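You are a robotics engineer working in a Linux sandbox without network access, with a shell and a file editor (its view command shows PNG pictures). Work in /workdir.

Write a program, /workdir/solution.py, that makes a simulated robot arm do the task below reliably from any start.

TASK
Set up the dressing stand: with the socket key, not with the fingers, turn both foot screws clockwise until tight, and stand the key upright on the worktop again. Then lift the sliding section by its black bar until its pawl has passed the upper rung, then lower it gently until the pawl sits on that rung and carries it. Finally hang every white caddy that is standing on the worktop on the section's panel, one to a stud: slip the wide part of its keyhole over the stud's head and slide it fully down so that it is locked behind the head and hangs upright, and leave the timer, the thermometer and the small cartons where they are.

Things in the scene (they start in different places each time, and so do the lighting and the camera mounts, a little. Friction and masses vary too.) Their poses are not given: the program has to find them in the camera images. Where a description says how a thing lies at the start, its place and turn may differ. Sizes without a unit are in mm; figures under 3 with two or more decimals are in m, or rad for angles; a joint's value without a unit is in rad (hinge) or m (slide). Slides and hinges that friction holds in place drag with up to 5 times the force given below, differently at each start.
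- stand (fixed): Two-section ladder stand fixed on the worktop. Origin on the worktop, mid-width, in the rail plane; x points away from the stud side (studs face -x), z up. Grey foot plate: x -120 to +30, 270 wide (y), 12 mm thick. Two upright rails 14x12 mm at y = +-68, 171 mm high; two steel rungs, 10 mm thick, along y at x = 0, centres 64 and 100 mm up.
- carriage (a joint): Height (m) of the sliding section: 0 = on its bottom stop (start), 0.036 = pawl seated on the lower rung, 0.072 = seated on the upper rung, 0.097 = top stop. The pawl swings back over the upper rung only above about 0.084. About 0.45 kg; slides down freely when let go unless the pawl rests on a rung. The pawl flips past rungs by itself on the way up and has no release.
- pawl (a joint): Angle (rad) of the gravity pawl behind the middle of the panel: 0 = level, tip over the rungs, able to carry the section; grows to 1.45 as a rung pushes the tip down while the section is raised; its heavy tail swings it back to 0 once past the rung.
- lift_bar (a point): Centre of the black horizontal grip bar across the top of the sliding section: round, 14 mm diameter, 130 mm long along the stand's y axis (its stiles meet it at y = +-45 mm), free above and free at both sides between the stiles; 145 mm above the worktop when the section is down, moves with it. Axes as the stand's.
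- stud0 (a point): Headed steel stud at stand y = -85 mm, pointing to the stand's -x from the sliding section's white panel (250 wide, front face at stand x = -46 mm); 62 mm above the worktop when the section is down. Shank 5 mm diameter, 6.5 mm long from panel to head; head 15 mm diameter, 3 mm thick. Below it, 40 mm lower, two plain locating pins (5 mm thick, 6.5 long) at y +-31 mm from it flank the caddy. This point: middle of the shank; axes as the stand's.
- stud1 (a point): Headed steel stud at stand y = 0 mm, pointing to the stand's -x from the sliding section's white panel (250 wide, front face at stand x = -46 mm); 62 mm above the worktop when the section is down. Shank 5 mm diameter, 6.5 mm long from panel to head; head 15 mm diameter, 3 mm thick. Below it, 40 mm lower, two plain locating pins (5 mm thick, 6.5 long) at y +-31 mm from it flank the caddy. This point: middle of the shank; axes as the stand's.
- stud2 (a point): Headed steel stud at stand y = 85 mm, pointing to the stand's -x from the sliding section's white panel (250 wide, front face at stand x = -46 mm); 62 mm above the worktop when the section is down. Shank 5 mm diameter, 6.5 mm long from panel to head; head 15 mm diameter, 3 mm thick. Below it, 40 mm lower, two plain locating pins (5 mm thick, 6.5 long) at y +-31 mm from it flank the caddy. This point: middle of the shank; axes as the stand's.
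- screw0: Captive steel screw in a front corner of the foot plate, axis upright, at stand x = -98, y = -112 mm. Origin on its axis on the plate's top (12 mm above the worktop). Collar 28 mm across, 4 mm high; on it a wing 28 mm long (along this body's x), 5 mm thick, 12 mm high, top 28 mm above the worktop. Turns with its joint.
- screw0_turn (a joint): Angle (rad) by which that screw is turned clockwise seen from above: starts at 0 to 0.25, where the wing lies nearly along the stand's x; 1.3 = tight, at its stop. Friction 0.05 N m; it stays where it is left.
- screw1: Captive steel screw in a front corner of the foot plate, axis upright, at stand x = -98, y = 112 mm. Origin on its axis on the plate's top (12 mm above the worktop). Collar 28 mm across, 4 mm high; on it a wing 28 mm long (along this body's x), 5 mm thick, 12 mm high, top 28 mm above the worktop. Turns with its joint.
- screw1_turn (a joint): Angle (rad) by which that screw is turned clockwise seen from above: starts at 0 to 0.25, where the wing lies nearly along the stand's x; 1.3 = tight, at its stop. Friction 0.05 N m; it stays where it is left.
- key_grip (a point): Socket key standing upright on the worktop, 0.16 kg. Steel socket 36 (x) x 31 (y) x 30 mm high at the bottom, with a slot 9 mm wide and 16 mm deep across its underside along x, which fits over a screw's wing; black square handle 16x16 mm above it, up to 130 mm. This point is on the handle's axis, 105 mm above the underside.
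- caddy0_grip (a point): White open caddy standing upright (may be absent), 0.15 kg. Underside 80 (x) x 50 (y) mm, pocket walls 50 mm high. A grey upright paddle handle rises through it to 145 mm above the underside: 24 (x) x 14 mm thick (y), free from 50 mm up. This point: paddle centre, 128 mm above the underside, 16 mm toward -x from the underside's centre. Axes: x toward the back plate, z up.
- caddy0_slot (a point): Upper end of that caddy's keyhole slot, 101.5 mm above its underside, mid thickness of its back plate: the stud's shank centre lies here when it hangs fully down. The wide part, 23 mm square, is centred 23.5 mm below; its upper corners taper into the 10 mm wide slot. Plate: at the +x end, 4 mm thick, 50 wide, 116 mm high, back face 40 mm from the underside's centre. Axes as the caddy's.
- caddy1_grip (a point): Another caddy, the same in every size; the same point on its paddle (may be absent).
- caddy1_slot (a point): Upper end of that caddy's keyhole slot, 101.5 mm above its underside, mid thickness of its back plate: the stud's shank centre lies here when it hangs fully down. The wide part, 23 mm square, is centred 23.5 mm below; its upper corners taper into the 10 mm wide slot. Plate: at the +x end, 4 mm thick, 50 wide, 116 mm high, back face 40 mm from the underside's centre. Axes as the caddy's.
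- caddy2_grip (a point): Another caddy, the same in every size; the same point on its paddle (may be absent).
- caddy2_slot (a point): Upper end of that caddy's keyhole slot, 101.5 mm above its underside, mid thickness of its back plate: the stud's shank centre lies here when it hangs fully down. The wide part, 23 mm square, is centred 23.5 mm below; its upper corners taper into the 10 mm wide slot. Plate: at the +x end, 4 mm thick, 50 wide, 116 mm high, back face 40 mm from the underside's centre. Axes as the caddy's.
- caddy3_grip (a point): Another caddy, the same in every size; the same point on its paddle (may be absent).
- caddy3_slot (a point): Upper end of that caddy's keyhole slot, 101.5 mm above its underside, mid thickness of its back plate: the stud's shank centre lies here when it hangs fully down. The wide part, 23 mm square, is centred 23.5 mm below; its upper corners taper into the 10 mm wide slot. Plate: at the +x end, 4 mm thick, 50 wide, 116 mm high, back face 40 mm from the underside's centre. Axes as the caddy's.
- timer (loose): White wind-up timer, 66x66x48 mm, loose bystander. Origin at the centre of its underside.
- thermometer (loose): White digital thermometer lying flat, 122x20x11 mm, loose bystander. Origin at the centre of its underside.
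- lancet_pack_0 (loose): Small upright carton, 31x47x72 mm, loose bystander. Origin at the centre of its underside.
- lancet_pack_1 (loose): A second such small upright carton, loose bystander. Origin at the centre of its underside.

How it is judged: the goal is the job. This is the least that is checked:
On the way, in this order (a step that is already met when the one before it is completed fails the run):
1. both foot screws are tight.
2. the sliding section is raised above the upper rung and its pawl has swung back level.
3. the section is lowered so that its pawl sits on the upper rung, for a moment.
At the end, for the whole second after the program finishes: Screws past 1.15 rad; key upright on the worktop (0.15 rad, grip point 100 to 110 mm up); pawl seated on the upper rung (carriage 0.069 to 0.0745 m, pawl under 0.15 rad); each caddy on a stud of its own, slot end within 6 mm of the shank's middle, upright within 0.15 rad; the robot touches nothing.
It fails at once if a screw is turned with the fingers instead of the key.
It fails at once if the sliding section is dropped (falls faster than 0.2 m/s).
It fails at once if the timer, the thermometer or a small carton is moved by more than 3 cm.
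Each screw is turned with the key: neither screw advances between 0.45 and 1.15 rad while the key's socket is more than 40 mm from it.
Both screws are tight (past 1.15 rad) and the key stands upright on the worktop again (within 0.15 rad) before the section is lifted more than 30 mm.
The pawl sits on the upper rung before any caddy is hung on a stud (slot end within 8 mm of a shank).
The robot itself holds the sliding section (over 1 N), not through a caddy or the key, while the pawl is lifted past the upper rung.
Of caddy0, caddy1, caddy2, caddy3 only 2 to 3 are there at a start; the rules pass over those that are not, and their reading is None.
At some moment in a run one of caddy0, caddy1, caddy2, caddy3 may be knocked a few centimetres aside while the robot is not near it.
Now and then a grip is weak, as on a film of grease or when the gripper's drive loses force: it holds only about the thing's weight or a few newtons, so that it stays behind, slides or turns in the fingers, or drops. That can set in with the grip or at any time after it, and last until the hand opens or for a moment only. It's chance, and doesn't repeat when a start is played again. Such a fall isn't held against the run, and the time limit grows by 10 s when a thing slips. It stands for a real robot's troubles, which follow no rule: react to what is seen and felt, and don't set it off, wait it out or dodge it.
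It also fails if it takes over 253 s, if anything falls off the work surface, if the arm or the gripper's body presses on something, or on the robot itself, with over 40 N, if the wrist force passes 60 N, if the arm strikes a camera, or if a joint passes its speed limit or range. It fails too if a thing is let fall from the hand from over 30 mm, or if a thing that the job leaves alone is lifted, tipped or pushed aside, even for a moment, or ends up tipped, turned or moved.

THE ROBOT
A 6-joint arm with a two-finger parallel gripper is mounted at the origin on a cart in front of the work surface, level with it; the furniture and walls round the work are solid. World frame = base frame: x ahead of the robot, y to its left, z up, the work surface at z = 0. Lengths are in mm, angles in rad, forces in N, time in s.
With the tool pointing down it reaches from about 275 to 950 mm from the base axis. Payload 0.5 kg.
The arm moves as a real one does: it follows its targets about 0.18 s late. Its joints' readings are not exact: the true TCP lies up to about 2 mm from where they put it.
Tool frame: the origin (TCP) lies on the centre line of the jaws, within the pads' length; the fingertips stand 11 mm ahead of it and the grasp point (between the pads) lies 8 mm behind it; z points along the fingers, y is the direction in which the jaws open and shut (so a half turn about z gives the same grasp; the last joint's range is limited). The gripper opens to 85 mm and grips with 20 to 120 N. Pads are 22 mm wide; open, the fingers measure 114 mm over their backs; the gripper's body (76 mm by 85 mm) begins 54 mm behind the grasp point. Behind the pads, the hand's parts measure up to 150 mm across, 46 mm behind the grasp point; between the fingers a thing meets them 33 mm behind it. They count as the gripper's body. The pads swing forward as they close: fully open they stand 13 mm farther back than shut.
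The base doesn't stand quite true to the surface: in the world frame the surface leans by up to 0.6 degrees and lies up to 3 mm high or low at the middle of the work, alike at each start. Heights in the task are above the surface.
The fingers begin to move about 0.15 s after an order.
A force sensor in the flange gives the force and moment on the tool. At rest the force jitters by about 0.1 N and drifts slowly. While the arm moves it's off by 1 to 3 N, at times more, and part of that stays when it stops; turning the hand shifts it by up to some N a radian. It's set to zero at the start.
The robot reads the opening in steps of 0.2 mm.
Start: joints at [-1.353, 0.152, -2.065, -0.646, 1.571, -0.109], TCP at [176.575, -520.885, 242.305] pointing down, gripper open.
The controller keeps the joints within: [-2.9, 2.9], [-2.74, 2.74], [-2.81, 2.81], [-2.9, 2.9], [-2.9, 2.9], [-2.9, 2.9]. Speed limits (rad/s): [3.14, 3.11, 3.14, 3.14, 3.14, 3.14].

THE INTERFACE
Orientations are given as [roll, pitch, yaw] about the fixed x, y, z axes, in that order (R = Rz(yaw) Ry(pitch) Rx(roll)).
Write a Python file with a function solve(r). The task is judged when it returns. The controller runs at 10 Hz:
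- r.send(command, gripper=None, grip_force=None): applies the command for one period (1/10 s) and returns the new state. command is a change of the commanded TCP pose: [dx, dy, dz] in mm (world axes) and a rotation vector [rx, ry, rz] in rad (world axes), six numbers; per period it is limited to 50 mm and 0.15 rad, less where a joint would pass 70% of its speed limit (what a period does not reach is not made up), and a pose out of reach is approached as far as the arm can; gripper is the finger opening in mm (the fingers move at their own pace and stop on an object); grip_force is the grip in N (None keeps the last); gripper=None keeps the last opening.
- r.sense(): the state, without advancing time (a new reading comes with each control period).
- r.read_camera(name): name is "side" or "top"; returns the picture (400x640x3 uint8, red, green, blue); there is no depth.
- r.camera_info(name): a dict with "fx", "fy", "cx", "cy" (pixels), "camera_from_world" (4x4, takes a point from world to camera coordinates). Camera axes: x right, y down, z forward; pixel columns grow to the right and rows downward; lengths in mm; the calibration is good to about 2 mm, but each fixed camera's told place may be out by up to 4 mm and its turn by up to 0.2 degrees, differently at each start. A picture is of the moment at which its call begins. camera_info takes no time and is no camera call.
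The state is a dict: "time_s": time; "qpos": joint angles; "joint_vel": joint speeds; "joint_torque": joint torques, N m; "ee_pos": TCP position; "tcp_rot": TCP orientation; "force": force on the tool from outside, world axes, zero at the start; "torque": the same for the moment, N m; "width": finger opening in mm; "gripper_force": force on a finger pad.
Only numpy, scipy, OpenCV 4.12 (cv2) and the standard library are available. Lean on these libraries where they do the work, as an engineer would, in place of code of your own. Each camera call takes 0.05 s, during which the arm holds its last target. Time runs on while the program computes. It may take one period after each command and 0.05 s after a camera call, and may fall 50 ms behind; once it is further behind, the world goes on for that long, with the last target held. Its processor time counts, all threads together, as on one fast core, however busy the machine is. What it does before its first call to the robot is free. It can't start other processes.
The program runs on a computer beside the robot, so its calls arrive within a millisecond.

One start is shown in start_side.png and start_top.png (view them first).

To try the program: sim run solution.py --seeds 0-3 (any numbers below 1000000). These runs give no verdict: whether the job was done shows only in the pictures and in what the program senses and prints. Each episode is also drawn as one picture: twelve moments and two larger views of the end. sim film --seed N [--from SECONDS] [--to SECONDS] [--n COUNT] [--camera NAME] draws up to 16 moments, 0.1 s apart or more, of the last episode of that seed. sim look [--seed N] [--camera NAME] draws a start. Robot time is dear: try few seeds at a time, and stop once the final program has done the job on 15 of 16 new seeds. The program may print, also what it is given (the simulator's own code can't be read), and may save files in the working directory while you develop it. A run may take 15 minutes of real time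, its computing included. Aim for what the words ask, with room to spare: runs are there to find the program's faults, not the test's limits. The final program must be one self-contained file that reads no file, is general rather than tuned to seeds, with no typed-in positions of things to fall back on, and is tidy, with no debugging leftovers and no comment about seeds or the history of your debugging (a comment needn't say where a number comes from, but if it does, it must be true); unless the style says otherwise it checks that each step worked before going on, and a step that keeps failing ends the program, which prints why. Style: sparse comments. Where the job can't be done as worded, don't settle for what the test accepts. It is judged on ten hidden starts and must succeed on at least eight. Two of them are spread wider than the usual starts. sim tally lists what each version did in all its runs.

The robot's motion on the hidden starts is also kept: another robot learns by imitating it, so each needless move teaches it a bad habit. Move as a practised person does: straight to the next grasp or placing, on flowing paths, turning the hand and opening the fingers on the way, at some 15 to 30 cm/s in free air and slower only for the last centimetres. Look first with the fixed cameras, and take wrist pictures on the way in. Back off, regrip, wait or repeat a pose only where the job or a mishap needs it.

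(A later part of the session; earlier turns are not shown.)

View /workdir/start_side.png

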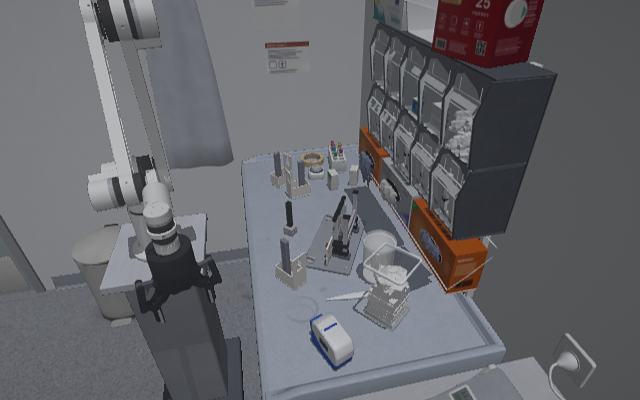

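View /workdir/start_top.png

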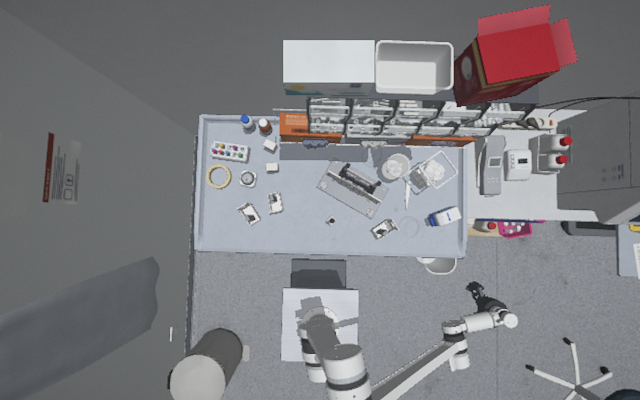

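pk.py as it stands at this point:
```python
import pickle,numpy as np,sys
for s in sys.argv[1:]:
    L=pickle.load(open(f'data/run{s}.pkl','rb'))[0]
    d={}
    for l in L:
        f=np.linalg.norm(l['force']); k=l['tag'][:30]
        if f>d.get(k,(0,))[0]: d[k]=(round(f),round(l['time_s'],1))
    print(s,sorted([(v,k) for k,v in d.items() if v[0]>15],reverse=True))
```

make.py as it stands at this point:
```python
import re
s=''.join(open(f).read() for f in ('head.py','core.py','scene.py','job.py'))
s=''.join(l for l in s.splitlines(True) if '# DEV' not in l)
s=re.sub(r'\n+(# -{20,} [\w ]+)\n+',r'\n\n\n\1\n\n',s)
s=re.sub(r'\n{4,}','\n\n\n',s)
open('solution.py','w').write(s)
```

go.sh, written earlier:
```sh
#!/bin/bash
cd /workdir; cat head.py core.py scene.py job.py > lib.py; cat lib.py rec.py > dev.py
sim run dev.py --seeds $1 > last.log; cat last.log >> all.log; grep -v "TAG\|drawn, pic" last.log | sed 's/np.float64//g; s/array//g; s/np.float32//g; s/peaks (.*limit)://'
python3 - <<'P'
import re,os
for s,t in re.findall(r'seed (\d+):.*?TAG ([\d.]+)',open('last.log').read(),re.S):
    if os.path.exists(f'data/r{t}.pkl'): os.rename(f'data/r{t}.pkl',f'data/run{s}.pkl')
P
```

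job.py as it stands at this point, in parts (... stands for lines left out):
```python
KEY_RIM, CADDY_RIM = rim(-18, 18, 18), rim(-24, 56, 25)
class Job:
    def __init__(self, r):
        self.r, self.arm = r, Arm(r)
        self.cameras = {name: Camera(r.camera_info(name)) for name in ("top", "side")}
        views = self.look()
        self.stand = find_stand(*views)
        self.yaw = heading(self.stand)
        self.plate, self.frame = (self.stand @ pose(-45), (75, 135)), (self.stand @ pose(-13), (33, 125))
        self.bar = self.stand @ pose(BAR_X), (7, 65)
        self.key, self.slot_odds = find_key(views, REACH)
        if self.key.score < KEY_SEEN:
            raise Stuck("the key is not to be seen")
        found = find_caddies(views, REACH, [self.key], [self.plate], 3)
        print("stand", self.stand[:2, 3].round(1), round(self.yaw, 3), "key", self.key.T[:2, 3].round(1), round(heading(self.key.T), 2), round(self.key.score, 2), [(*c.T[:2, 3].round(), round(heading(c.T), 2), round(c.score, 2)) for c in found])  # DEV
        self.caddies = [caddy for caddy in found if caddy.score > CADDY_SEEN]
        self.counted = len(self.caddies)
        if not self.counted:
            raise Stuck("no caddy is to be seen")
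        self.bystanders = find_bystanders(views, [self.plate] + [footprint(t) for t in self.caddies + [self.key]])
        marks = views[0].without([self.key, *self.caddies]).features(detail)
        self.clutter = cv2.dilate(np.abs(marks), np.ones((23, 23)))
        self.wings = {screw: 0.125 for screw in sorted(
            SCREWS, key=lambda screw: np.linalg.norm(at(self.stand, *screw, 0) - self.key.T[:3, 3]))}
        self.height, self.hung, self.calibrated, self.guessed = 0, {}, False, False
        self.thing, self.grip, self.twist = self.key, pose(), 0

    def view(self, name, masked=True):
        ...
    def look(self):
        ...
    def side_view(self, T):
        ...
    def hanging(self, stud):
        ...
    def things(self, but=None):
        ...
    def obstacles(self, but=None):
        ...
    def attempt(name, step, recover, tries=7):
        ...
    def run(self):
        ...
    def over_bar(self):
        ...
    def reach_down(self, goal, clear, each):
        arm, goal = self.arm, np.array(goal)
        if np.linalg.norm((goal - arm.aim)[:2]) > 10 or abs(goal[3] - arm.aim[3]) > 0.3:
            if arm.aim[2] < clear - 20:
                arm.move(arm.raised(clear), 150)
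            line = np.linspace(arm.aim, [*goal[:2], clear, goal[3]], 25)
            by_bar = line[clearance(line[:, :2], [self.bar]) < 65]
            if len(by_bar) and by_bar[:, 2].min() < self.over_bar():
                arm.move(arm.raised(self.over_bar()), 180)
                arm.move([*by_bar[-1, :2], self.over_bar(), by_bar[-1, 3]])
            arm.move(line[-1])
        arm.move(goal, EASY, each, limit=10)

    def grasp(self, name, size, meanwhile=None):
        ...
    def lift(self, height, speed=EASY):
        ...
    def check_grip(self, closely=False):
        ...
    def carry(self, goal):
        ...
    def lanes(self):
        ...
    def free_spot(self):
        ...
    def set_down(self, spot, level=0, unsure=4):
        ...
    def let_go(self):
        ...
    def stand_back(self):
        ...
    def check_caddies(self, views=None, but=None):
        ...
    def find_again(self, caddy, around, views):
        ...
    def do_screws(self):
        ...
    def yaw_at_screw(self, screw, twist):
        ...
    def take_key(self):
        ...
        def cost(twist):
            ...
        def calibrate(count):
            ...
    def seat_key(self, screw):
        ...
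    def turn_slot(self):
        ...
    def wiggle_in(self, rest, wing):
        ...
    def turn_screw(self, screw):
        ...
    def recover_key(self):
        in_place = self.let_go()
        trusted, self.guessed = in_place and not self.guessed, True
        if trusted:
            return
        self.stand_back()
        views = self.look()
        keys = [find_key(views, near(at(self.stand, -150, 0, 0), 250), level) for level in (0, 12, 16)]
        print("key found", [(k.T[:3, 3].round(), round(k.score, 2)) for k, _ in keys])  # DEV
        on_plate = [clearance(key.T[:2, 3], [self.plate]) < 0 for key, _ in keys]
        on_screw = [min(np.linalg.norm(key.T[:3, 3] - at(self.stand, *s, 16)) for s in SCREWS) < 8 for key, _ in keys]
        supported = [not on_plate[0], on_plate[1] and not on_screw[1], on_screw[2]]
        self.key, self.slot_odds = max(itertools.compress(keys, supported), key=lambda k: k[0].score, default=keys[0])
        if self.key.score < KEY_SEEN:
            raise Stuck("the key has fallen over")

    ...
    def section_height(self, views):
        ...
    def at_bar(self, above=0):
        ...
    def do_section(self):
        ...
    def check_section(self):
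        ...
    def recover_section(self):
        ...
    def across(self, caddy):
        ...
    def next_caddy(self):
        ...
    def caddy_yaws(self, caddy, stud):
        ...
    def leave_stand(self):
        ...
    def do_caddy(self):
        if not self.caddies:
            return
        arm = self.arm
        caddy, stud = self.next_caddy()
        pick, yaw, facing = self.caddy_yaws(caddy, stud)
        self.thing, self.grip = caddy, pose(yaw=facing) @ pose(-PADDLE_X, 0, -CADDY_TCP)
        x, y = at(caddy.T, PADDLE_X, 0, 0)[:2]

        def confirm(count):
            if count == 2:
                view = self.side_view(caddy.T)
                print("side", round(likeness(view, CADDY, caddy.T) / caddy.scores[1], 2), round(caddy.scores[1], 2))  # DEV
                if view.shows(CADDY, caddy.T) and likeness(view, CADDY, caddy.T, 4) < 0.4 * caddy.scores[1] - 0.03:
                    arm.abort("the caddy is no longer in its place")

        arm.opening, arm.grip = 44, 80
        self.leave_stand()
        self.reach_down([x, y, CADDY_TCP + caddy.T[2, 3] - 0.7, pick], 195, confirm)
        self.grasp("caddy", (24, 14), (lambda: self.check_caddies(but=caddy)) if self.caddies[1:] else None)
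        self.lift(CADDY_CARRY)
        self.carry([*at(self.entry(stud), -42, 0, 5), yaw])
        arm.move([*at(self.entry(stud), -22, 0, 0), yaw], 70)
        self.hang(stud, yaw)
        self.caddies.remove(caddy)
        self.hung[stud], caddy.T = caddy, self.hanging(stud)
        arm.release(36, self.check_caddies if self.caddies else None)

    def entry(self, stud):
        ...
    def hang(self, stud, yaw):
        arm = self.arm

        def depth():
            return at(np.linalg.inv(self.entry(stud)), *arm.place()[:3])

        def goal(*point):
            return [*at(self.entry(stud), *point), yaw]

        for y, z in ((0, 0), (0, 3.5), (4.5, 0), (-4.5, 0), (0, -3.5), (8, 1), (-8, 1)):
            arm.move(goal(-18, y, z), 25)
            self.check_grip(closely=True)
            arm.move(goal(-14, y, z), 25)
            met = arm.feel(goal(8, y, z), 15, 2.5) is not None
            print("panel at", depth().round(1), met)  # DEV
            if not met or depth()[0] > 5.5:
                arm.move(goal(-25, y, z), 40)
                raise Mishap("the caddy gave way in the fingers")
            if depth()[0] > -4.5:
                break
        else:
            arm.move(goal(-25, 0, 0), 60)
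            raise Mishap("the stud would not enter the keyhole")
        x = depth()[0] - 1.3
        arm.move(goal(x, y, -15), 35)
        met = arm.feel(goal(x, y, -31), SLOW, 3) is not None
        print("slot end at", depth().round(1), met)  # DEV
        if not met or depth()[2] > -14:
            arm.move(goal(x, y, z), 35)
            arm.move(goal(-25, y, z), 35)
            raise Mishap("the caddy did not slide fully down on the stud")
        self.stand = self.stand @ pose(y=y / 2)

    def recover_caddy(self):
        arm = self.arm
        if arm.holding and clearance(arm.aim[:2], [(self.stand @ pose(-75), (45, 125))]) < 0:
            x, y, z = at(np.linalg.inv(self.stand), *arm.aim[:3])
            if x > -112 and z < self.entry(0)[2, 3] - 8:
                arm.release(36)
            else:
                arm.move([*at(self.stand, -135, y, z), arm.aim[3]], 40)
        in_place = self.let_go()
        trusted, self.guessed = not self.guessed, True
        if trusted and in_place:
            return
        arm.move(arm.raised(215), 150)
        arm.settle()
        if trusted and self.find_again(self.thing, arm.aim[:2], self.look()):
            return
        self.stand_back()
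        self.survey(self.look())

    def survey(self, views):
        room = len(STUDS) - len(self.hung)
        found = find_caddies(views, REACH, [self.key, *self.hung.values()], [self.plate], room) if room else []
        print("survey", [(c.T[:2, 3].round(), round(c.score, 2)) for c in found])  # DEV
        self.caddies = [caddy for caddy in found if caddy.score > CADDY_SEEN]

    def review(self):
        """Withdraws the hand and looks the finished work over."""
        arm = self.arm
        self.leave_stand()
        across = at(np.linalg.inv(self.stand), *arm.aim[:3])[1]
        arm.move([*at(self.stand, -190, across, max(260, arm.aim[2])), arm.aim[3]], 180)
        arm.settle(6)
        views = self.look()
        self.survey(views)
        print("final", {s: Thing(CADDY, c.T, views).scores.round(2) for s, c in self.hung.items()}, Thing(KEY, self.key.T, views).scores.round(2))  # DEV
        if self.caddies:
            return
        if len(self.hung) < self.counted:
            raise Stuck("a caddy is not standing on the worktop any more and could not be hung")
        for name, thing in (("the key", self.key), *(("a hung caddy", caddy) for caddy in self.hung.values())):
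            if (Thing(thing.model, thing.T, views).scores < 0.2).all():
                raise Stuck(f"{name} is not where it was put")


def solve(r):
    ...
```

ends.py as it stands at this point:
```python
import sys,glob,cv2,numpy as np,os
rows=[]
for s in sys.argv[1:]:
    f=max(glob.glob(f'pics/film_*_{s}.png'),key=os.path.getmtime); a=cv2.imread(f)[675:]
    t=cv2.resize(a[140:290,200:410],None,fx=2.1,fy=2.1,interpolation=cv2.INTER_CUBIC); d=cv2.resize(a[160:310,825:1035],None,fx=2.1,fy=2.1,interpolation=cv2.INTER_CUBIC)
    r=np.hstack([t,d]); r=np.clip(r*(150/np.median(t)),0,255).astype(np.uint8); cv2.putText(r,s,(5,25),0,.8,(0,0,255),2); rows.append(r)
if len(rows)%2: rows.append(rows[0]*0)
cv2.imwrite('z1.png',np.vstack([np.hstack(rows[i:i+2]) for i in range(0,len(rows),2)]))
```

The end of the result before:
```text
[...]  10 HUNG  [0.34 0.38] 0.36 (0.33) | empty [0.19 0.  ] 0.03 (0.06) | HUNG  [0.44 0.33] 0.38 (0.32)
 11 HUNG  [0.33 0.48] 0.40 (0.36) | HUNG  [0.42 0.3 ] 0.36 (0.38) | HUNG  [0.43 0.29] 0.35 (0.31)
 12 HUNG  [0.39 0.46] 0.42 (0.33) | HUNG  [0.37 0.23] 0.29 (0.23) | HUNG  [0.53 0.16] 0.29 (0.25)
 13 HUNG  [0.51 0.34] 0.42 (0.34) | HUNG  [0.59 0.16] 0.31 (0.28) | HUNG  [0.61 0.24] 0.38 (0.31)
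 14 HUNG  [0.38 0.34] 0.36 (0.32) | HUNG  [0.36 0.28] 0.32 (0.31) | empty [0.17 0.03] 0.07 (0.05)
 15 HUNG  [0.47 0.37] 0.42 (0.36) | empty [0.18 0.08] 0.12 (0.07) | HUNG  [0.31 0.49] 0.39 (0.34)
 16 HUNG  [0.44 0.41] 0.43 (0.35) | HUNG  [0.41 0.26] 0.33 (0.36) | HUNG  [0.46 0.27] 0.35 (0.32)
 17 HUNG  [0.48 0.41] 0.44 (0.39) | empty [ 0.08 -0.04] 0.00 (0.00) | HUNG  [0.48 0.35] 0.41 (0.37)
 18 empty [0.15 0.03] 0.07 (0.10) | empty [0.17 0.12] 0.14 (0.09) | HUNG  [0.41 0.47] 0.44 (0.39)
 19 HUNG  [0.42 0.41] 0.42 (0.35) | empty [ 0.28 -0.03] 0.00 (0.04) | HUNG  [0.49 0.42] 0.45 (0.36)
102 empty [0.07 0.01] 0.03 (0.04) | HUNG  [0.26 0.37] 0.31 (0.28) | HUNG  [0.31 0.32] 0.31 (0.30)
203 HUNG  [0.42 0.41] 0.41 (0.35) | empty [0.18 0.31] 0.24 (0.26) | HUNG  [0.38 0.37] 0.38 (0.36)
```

```bash
cd /workdir; python3 - <<'E'
def sub(f,a,b):
    s=open(f).read(); assert s.count(a)==1,(f,a,s.count(a)); open(f,'w').write(s.replace(a,b))
sub('job.py','''        self.thing, self.grip, self.twist = self.key, pose(), 0
''','''        self.thing, self.grip, self.twist = self.key, pose(), 0
        self.stud, self.threaded = None, False
''')
sub('job.py','''        arm.move([*at(self.entry(stud), -22, 0, 0), yaw], 70)
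        self.hang(stud, yaw)
        self.caddies.remove(caddy)
        self.hung[stud], caddy.T = caddy, self.hanging(stud)
        arm.release(36, self.check_caddies if self.caddies else None)
''','''        self.stud, self.threaded = stud, False
        arm.move([*at(self.entry(stud), -22, 0, 0), yaw], 70)
        self.hang(stud, yaw)
        self.note_hung()
        arm.release(36, self.check_caddies if self.caddies else None)

    def note_hung(self):
        self.caddies.remove(self.thing)
        self.hung[self.stud], self.thing.T = self.thing, self.hanging(self.stud)
        self.stud, self.guessed = None, False
''')
sub('job.py','''        x = depth()[0] - 1.3
''','''        x, self.threaded = depth()[0] - 1.3, True
''')
sub('job.py','''            arm.move(goal(-25, y, z), 35)
            raise''','''            self.threaded = arm.feel(goal(-25, y, z), 15, 8) is not None
            raise''')
sub('job.py','''        if arm.holding and clearance(arm.aim[:2], [(self.stand @ pose(-75), (45, 125))]) < 0:
            x, y, z = at(np.linalg.inv(self.stand), *arm.aim[:3])
            if x > -112 and z < self.entry(0)[2, 3] - 8:
                arm.release(36)
            else:
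                arm.move([*at(self.stand, -135, y, z), arm.aim[3]], 40)
        in_place''','''        if self.stud is not None and self.left_hanging():
            return self.note_hung()
        self.stud = None
        in_place''')
sub('job.py','''    def recover_caddy(self):
''','''    def left_hanging(self):
        """After a mishap at the panel: backs off with the caddy, or, if the stud has it, lowers it there and looks."""
        arm = self.arm
        if arm.holding and not self.threaded:
            _, y, z = at(np.linalg.inv(self.stand), *arm.aim[:3])
            self.threaded = arm.feel([*at(self.stand, -135, y, z), arm.aim[3]], 20, 8, linger=0) is not None
            if not self.threaded:
                return False
        if arm.holding:
            arm.feel([*arm.aim[:2], self.entry(self.stud)[2, 3] - SLOT_TRAVEL - 2, arm.aim[3]], 12, 3, linger=2)
        arm.release(40)
        return Thing(CADDY, self.hanging(self.stud), self.withdraw()).score > (0.15 if self.threaded else 0.25)

    def recover_caddy(self):
''')
sub('job.py','''    def review(self):
        """Withdraws the hand and looks the finished work over."""
''','''    def withdraw(self):
        """Takes the hand away from the panel and gives fresh views."""
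''')
sub('job.py','''        views = self.look()
        self.survey(views)
''','''        return self.look()

    def review(self):
        views = self.withdraw()
        self.survey(views)
''')
sub('job.py','arm.move(goal, EASY, each, limit=10)','arm.move(goal, 25 if self.thing.T[2, 3] > 0 else EASY, each, limit=10)')
s=open('rec.py').read()
s=s.replace('''    return g
''','''    if MODE == 2:
        if once('weak on stud', tag.startswith('move<hang') and len(s.log) > 3 and s.log[-2]['tag'].startswith('feel<hang'), 1, 14): g = 14.5
    if MODE == 3:
        if once('weak at entry', tag.startswith('feel<hang'), 8, 2): g = 14.5
    return g
''');open('rec.py','w').write(s)
E
sed -n '/def left_hanging/,/def survey/p' job.py; ./go.sh 301 "MODE=2" | cut -c1-200; python3 pk.py 301
```

```text
    def left_hanging(self):
        """After a mishap at the panel: backs off with the caddy, or, if the stud has it, lowers it there and looks."""
        arm = self.arm
        if arm.holding and not self.threaded:
            _, y, z = at(np.linalg.inv(self.stand), *arm.aim[:3])
            self.threaded = arm.feel([*at(self.stand, -135, y, z), arm.aim[3]], 20, 8, linger=0) is not None
            if not self.threaded:
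                return False
        if arm.holding:
            arm.feel([*arm.aim[:2], self.entry(self.stud)[2, 3] - SLOT_TRAVEL - 2, arm.aim[3]], 12, 3, linger=2)
        arm.release(40)
        return Thing(CADDY, self.hanging(self.stud), self.withdraw()).score > (0.15 if self.threaded else 0.25)

    def recover_caddy(self):
        arm = self.arm
        if self.stud is not None and self.left_hanging():
            return self.note_hung()
        self.stud = None
        in_place = self.let_go()
        trusted, self.guessed = not self.guessed, True
        if trusted and in_place:
            return
        arm.move(arm.raised(215), 150)
        arm.settle()
        if trusted and self.find_again(self.thing, arm.aim[:2], self.look()):
            return
        self.stand_back()
        self.survey(self.look())

    def survey(self, views):
seed 301: ran (62.92 s, 3.37 s of it while the program computed)
   {'wrist_N': 21.12, 'joint_speed': 0.55}
    stand [684.2 -71.4] -0.04 key [506.9 -24.2] 1.71 0.69 [((423.0), (283.0), (-2.17), (0.61)), ((487.0), (-235.0), (1.47), (0.61)), ((431.0), (186.0), (-1.45), (0.19))]
    width 15.6 78
    blocked at 28.1
    slot turned
    stop at 1.452 torque 0.61 drag 0.148
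    stop at 1.502 torque 0.62 drag 0.123
    down [419.  44.] 0.2
    key stands 0.78 True
      force dip 38.4 42.2 13.578
      force dip 38.5 3.5 13.95
      force dip 38.6 3.0 13.95
    hanging a caddy: the grip on the caddy went weak
    down [ 485. -251.] -5.3
    let go 0.4
    panel at [-0.8  0.  -0.4] True
    INJECT weak on stud 45.6583
      force dip 45.9 0.0 14.508000000000001
      force dip 46.0 0.0 14.508000000000001
      force dip 46.1 0.3 14.508000000000001
    hanging a caddy: the grip on the caddy went weak
    panel at [ 0.2 -0.3 -0.9] True
    slot end at [  0.3  -0.5 -24.7] True
    survey [(([276., 316.]), (0.14))]
    final {-85: ([0.42, 0.45]), 85: ([0.39, 0.4 ])} [nan 0.8]
    Done: screws tight, key standing, section on the upper rung, 2 caddies hung.
1 run
301 [((19, 35.3), 'release<do_section'), ((18, 32.0), 'move<do_section'), ((17, 47.4), 'release<left_hanging<recover_c'), ((17, 32.6), 'do_section')]
```

```bash
cd /workdir; sed -i 's/"""After a mishap at the panel: backs off with the caddy, or, if the stud has it, lowers it there and looks."""/"""After a mishap at the panel: backs off with the caddy or, if the stud has it, lowers it and looks."""/' job.py; python3 make.py; awk 'length>120{print FILENAME": "FNR}' solution.py; md5sum solution.py; sim run solution.py --seeds 400-405 | tee -a final.log | grep -v "drawn\|printed" | sed 's/peaks (.*limit)://'; python3 ends.py 400 401 402 403 404 405
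```

View /workdir/z1.png

```text
36f5cc53cec04cee26afc26662cde5f7  solution.py
seed 400: ran (52.4 s, 4.05 s of it while the program computed)
   {'wrist_N': 17.69, 'joint_speed': 0.43}
    Done: screws tight, key standing, section on the upper rung, 2 caddies hung.
seed 401: ran (57.57 s, 3.52 s of it while the program computed)
   {'wrist_N': 25.19, 'joint_speed': 0.56}
    Done: screws tight, key standing, section on the upper rung, 2 caddies hung.
seed 402: ran (50.68 s, 3.23 s of it while the program computed)
   {'wrist_N': 24.03, 'joint_speed': 0.33}
    Done: screws tight, key standing, section on the upper rung, 2 caddies hung.
seed 403: ran (52.42 s, 3.27 s of it while the program computed)
   {'wrist_N': 20.55, 'joint_speed': 0.33}
    Done: screws tight, key standing, section on the upper rung, 2 caddies hung.
seed 404: ran (55.54 s, 3.74 s of it while the program computed)
   {'wrist_N': 18.17, 'joint_speed': 0.49}
    hanging a caddy: the grip on the caddy went weak
    Done: screws tight, key standing, section on the upper rung, 2 caddies hung.
seed 405: ran (68.33 s, 3.33 s of it while the program computed)
   {'wrist_N': 21.27, 'joint_speed': 0.5}
    Done: screws tight, key standing, section on the upper rung, 3 caddies hung.
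6 run
```

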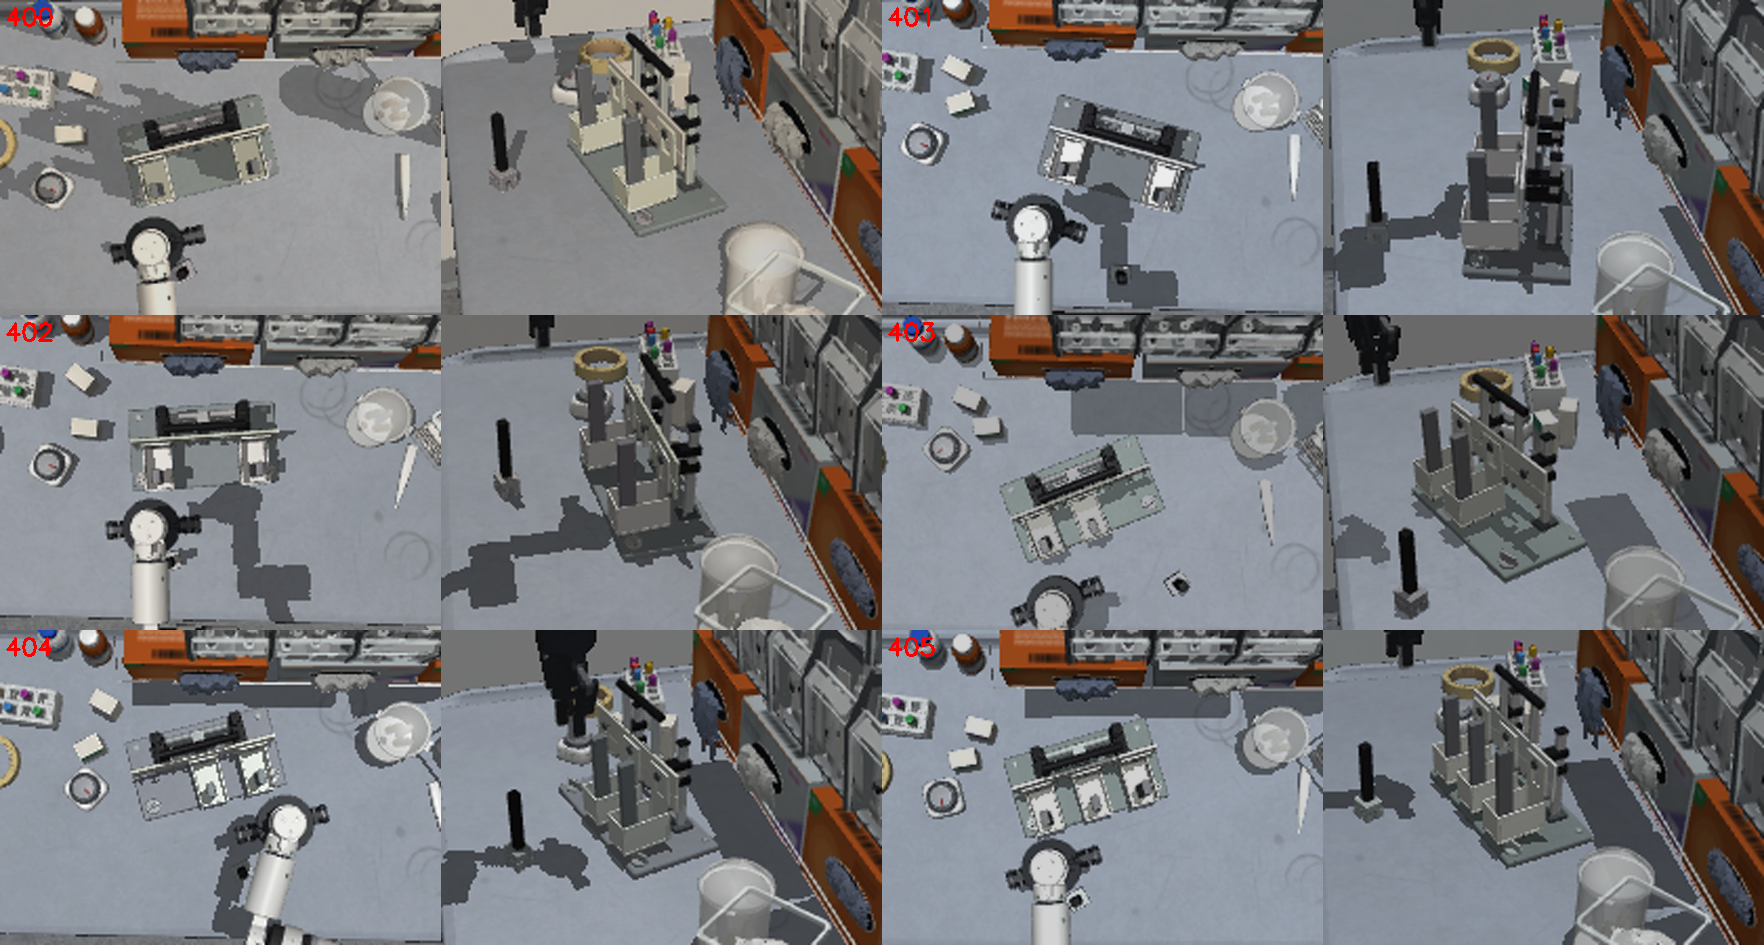

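```bash
cd /workdir; sed -i 's/a\[140:290,200:410\]/a[140:290,160:460]/; s/a\[160:310,825:1035\]/a[160:310,840:990]/' ends.py; sim run solution.py --seeds 406-410 | tee -a final.log | grep -v "drawn\|printed" | sed 's/peaks (.*limit)://'; python3 ends.py 406 407 408 409 410
```

View /workdir/z1.png

```text
seed 406: ran (67.37 s, 4.27 s of it while the program computed)
   {'wrist_N': 20.47, 'joint_speed': 0.52}
    Done: screws tight, key standing, section on the upper rung, 3 caddies hung.
seed 407: ran (59.29 s, 2.19 s of it while the program computed)
   {'wrist_N': 23.76, 'joint_speed': 0.49}
    Done: screws tight, key standing, section on the upper rung, 3 caddies hung.
seed 408: ran (58.22 s, 3.67 s of it while the program computed)
   {'wrist_N': 20.68, 'joint_speed': 0.46}
    hanging a caddy: the caddy is no longer in its place
    Done: screws tight, key standing, section on the upper rung, 2 caddies hung.
seed 409: ran (57.44 s, 2.64 s of it while the program computed)
   {'wrist_N': 21.53, 'joint_speed': 0.49}
    Done: screws tight, key standing, section on the upper rung, 2 caddies hung.
seed 410: ran (56.16 s, 4.66 s of it while the program computed)
   {'wrist_N': 18.57, 'joint_speed': 0.48}
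    hanging a caddy: the grip on the caddy went weak
    Done: screws tight, key standing, section on the upper rung, 2 caddies hung.
5 run
```

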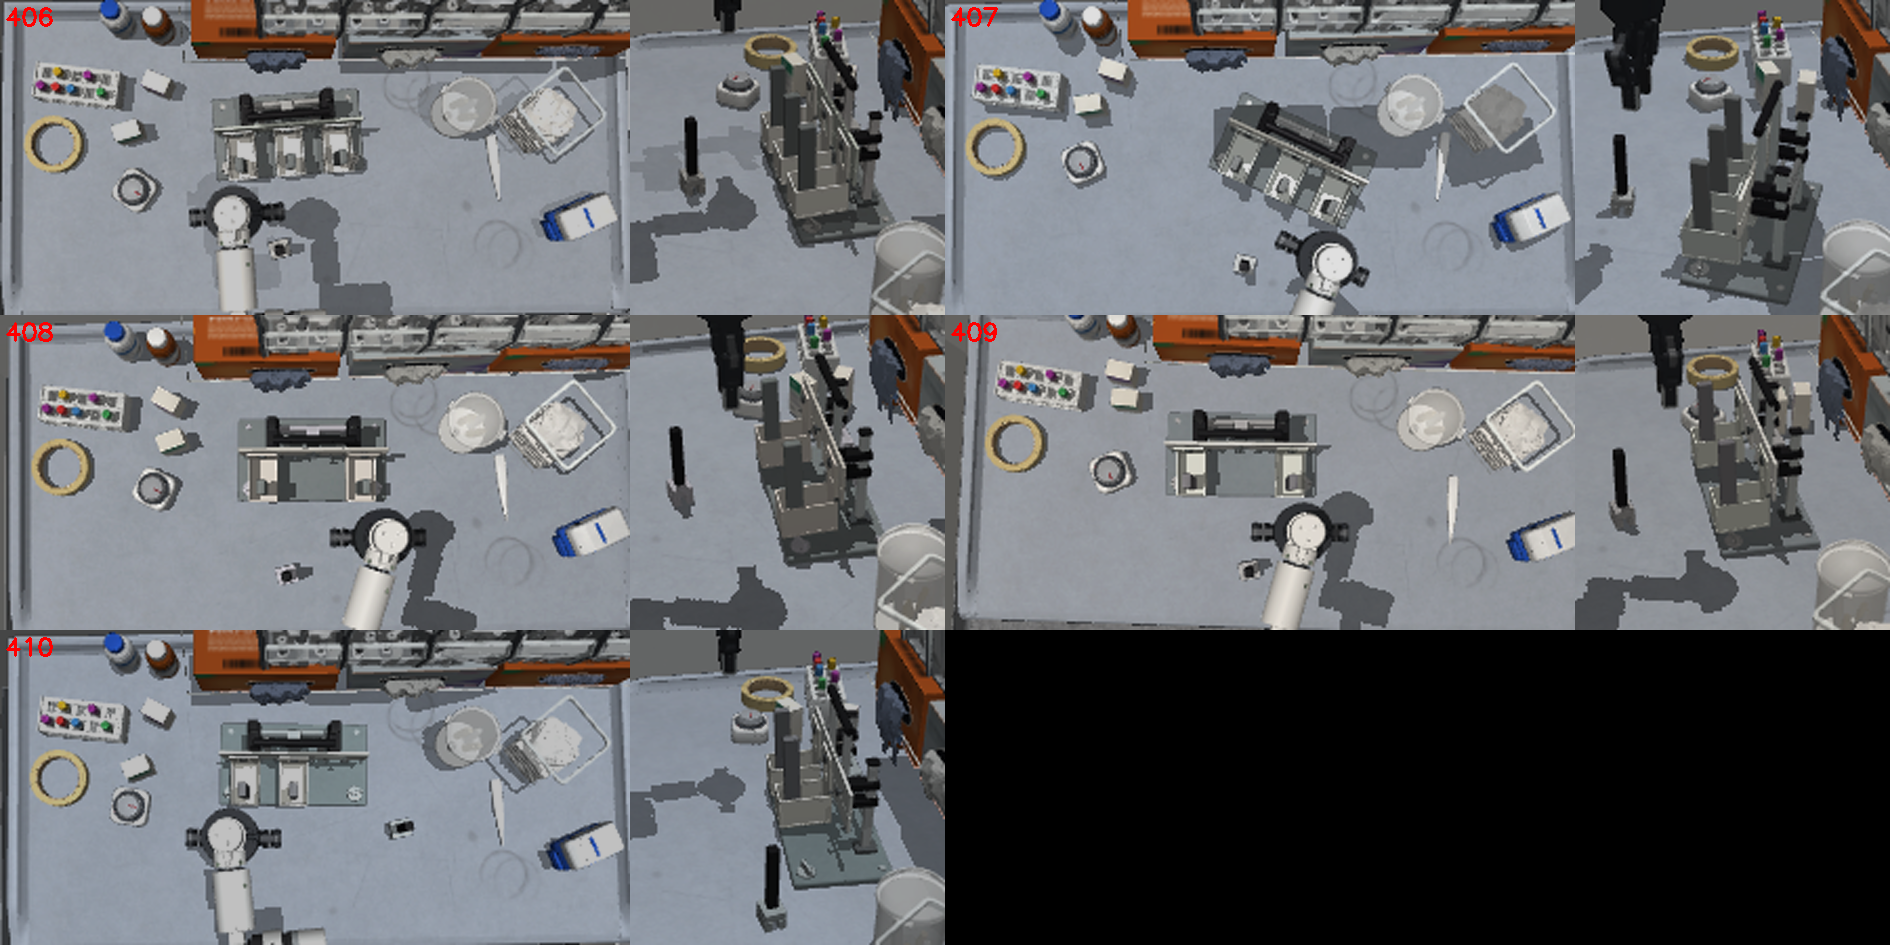

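```bash
cd /workdir; sim run solution.py --seeds 411-415 | tee -a final.log | grep -v "drawn\|printed" | sed 's/peaks (.*limit)://'; python3 ends.py 411 412 413 414 415 400 401 402 403 404; sim tally | tail -16
```

View /workdir/z1.png

```text
seed 411: ran (67.7 s, 2.8 s of it while the program computed)
   {'wrist_N': 21.29, 'joint_speed': 0.44}
    Done: screws tight, key standing, section on the upper rung, 3 caddies hung.
seed 412: ran (54.7 s, 4.05 s of it while the program computed)
   {'wrist_N': 17.48, 'joint_speed': 0.48}
    Done: screws tight, key standing, section on the upper rung, 2 caddies hung.
seed 413: ran (52.62 s, 3.27 s of it while the program computed)
   {'wrist_N': 24.36, 'joint_speed': 0.41}
    Done: screws tight, key standing, section on the upper rung, 2 caddies hung.
seed 414: ran (53.6 s, 3.45 s of it while the program computed)
   {'wrist_N': 21.61, 'joint_speed': 0.49}
    Done: screws tight, key standing, section on the upper rung, 2 caddies hung.
seed 415: ran (65.47 s, 3.67 s of it while the program computed)
   {'wrist_N': 32.69, 'joint_speed': 0.39}
    tightening the screws: the key turned without meeting the screw's stop
    tightening the screws: the key turned without meeting the screw's stop
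    tightening the screws: the key turned without meeting the screw's stop
    tightening the screws: the key would not go over the wing
    tightening the screws: the fingers closed to 25 mm on the key
    Stopped: the key has fallen over
5 run
versions 1-11: 74 runs
version 12, dev.py: 2 runs, on seeds 12,15; peak wrist force 32 N, highest fall 0 mm, largest shift of a thing to be left alone 0 mm
version 13, dev.py: 1 runs, on seeds 18; peak wrist force 22 N, highest fall 34 mm, largest shift of a thing to be left alone 0 mm
version 14, dev.py: 1 runs, on seeds 19; peak wrist force 23 N, highest fall 1 mm, largest shift of a thing to be left alone 0 mm
version 15, solution.py: 4 runs, on seeds 100-103; peak wrist force 23 N, highest fall 0 mm, largest shift of a thing to be left alone 0 mm
version 16, dev.py: 1 runs, on seeds 102; peak wrist force 13 N, highest fall 0 mm, largest shift of a thing to be left alone 0 mm
version 17, dev.py: 1 runs, on seeds 102; peak wrist force 24 N, highest fall 0 mm, largest shift of a thing to be left alone 0 mm
version 18, solution.py: 6 runs, on seeds 200-205; peak wrist force 44 N, highest fall 0 mm, largest shift of a thing to be left alone 0 mm
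version 19, dev.py: 1 runs, on seeds 203; peak wrist force 44 N, highest fall 0 mm, largest shift of a thing to be left alone 0 mm
version 20, dev.py: 2 runs, on seeds 15,203; peak wrist force 26 N, highest fall 0 mm, largest shift of a thing to be left alone 0 mm
version 21, solution.py: 6 runs, on seeds 300-305; peak wrist force 63 N, highest fall 2 mm, largest shift of a thing to be left alone 0 mm
version 22, dev.py: 1 runs, on seeds 301; peak wrist force 21 N, highest fall 6 mm, largest shift of a thing to be left alone 0 mm
version 23, solution.py as it stands: 16 runs, on seeds 400-415; peak wrist force 33 N, highest fall 6 mm, largest shift of a thing to be left alone 0 mm
```

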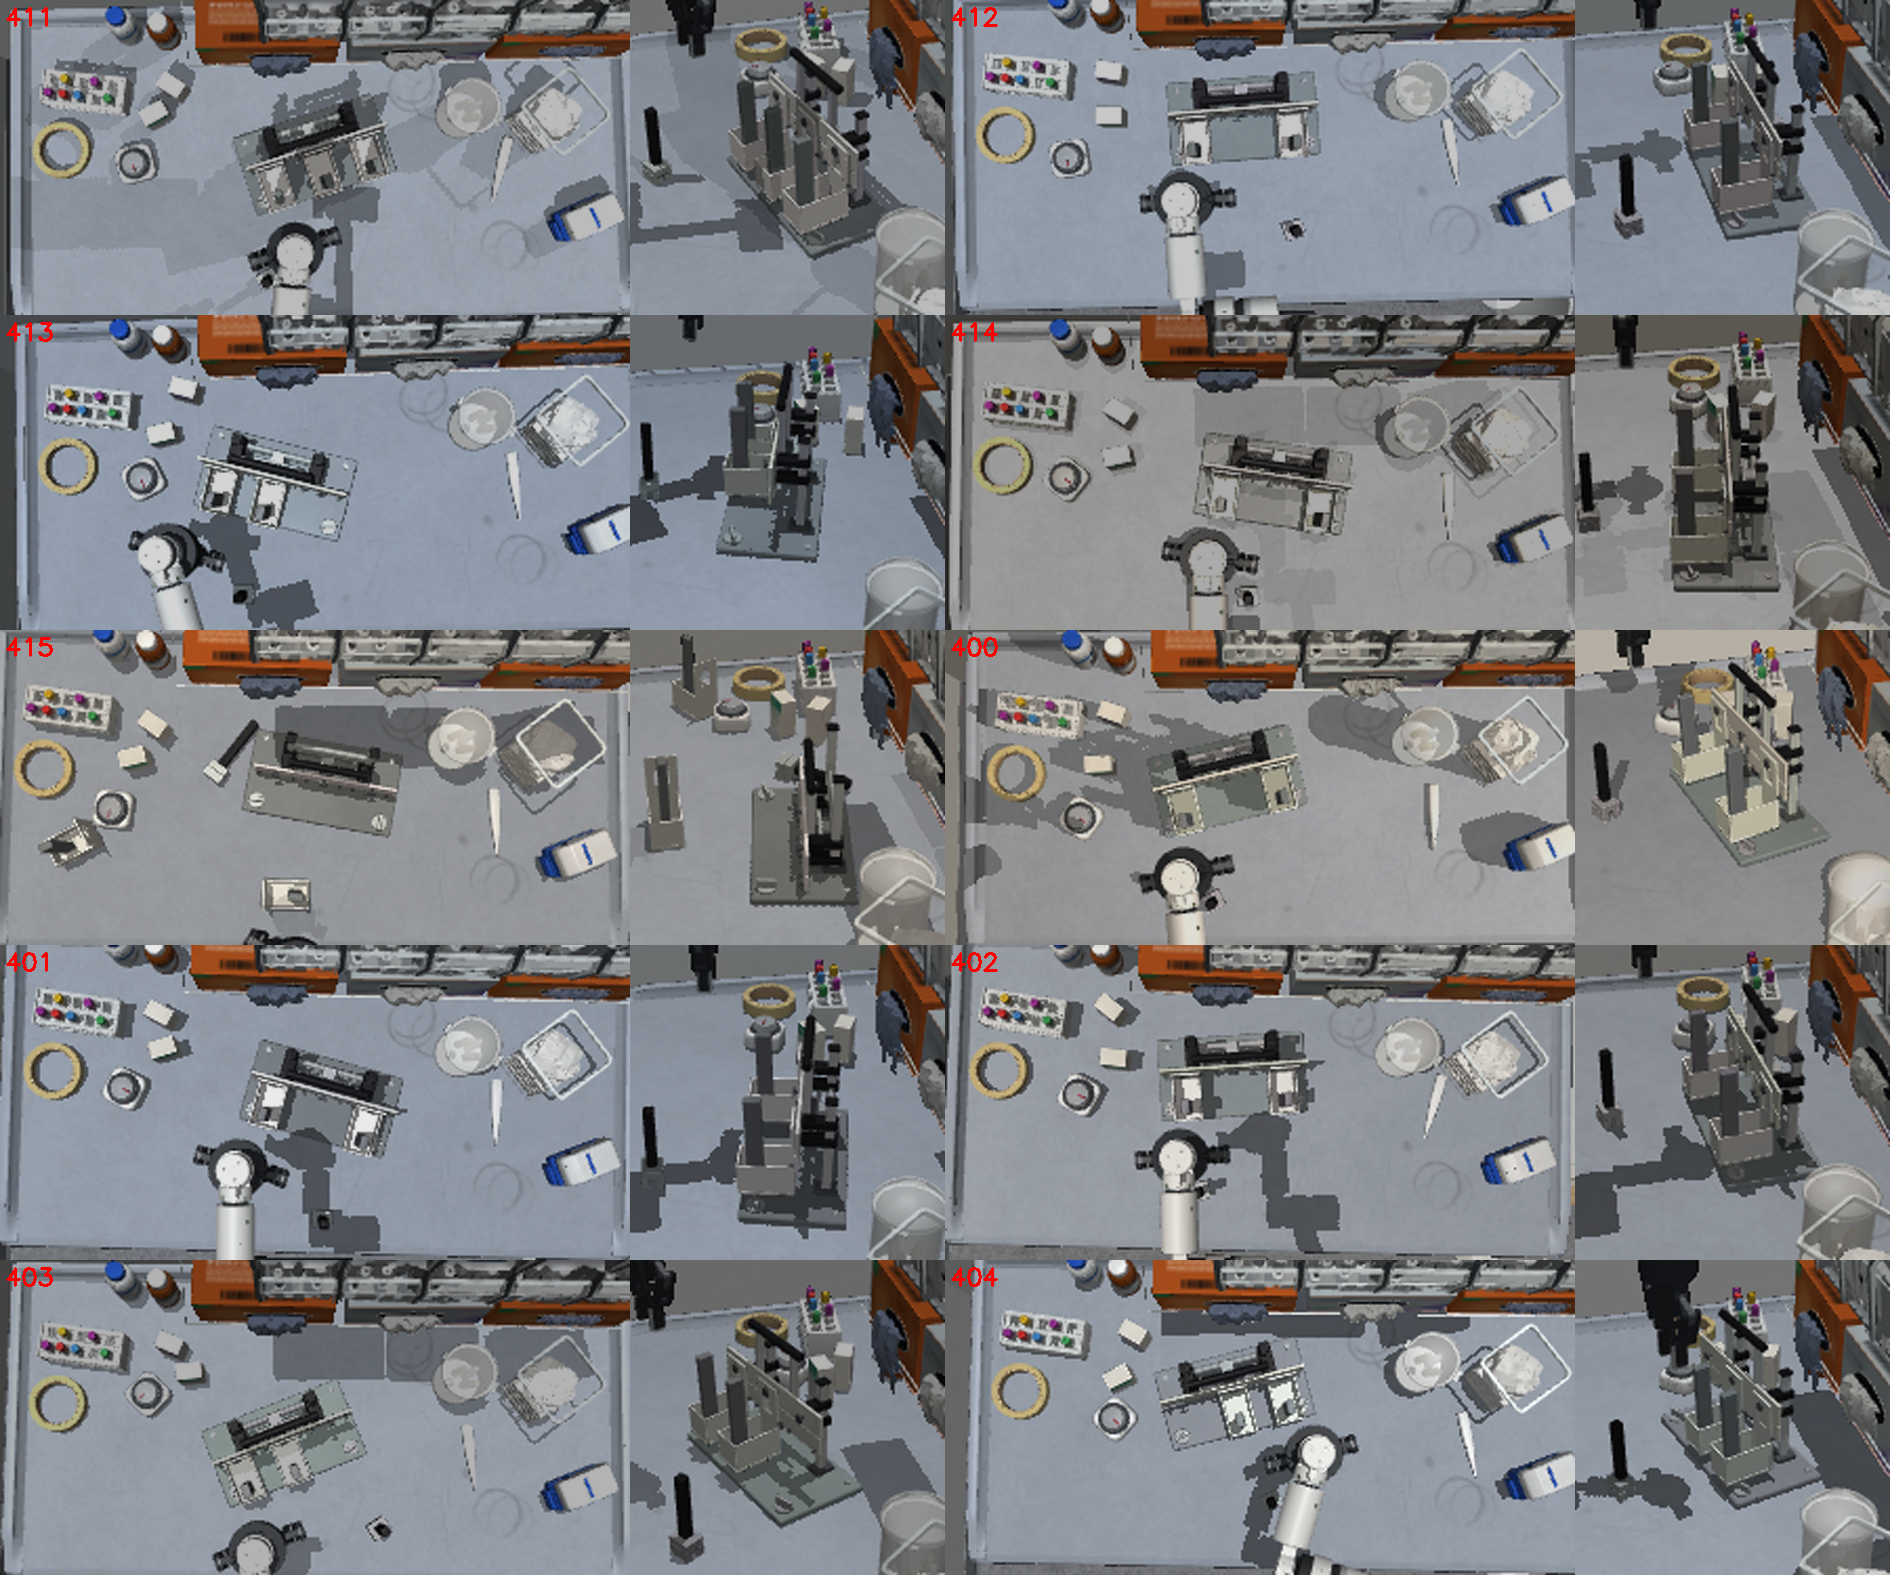

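```bash
cd /workdir; sim film --seed 415 --from 6 --to 60 --n 16 --camera side; md5sum solution.py; grep -c "DEV\|seed" solution.py; grep -n "^import\|^from\|open(" solution.py; python3 - <<'E'
import cv2,glob,os,numpy as np
a=cv2.imread(max(glob.glob('/workdir/pics/part_*_415.png'),key=os.path.getmtime))
t=[]
for i in range(4):
    r=[]
    for j in range(4):
        c=a[i*225:(i+1)*225,j*300:(j+1)*300]; z=cv2.resize(c[65:145,115:205],None,fx=4.5,fy=4.5,interpolation=cv2.INTER_CUBIC); z[:16,:70]=c[:16,:70]; r.append(z)
    t.append(np.hstack(r))
cv2.imwrite('/workdir/z1.png',np.vstack(t))
E
```

View /workdir/z1.png

```text
picture: /workdir/pics/part_4_415.png
36f5cc53cec04cee26afc26662cde5f7  solution.py
0
7:import copy
8:import itertools
10:import cv2
11:import numpy as np
12:from scipy.ndimage import gaussian_filter1d
13:from scipy.spatial.transform import Rotation
```

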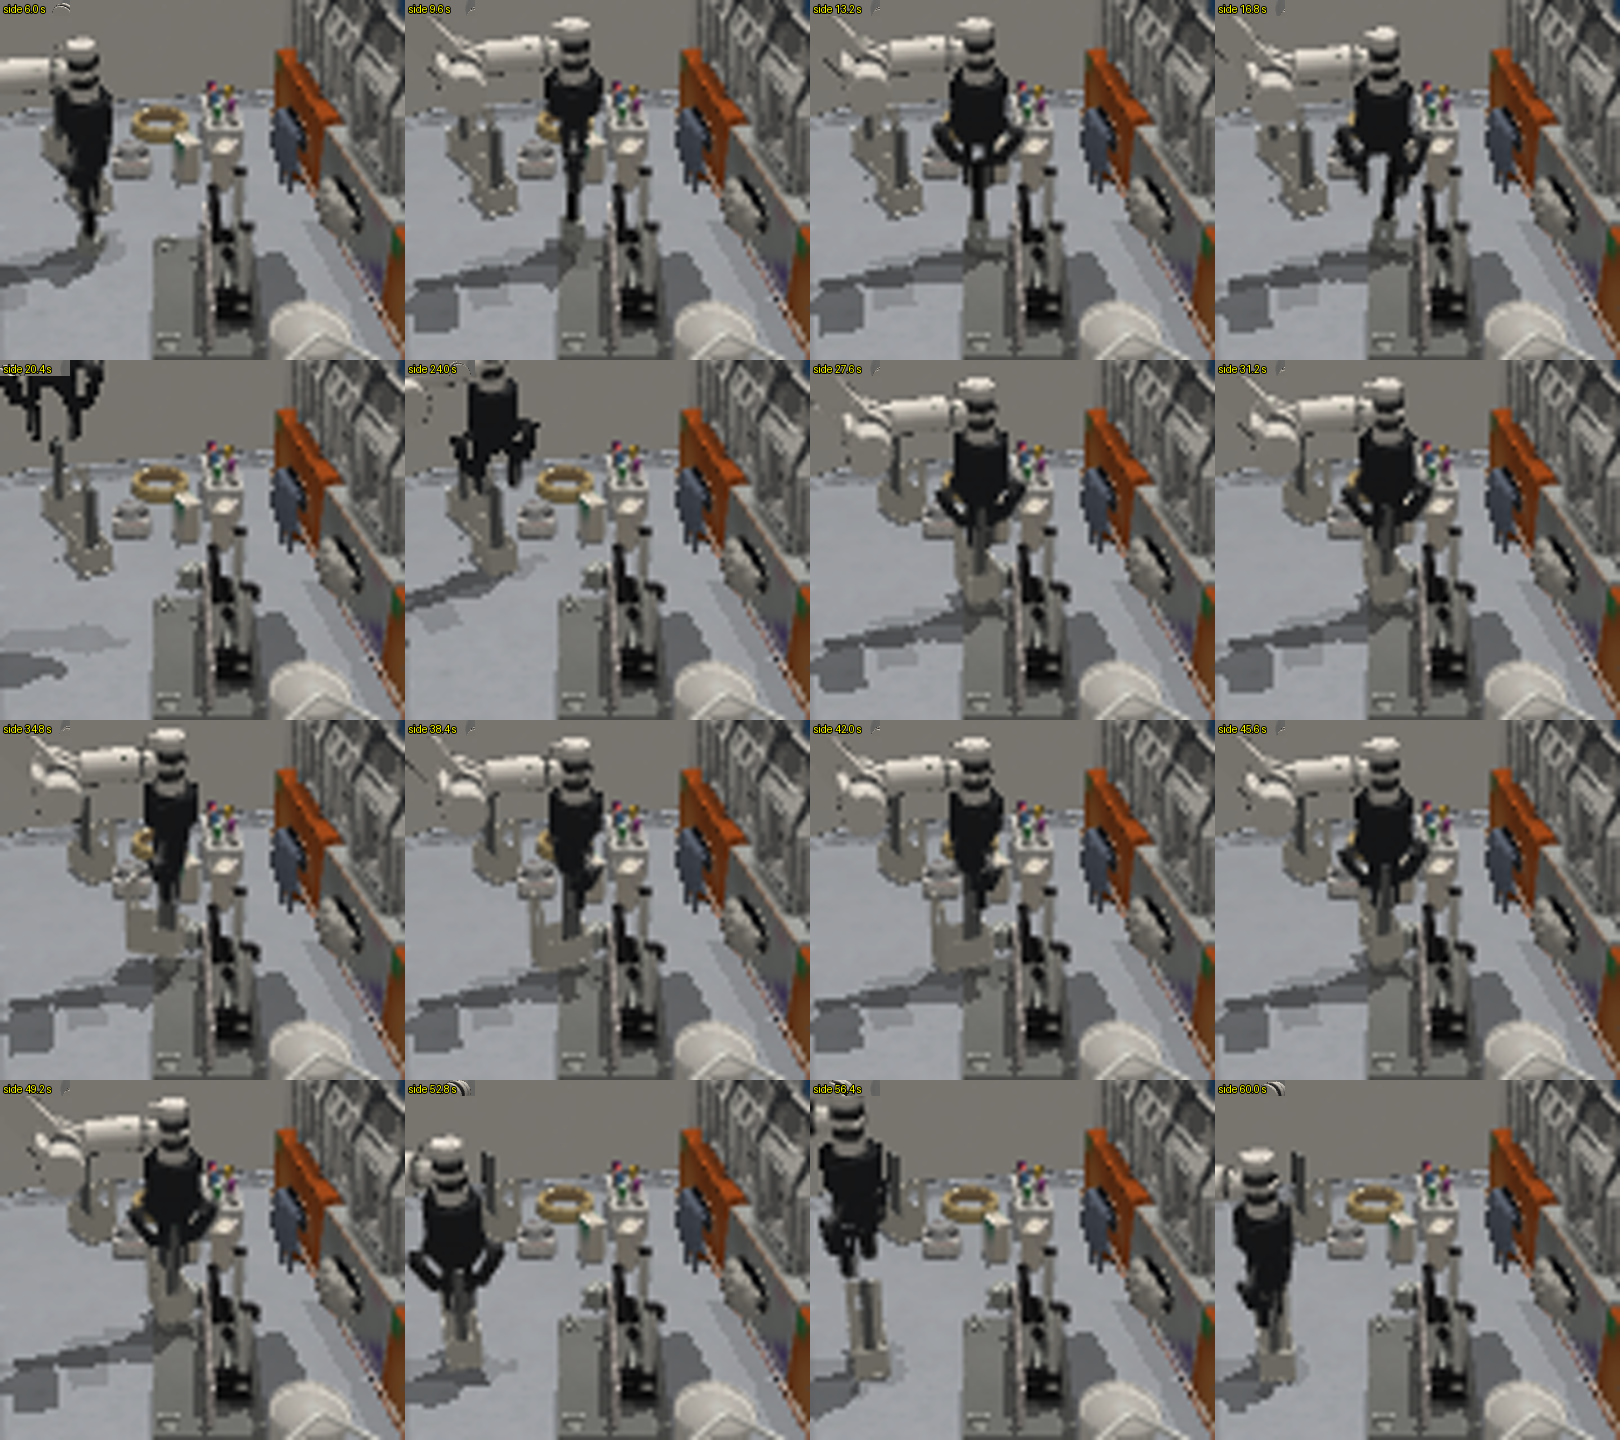

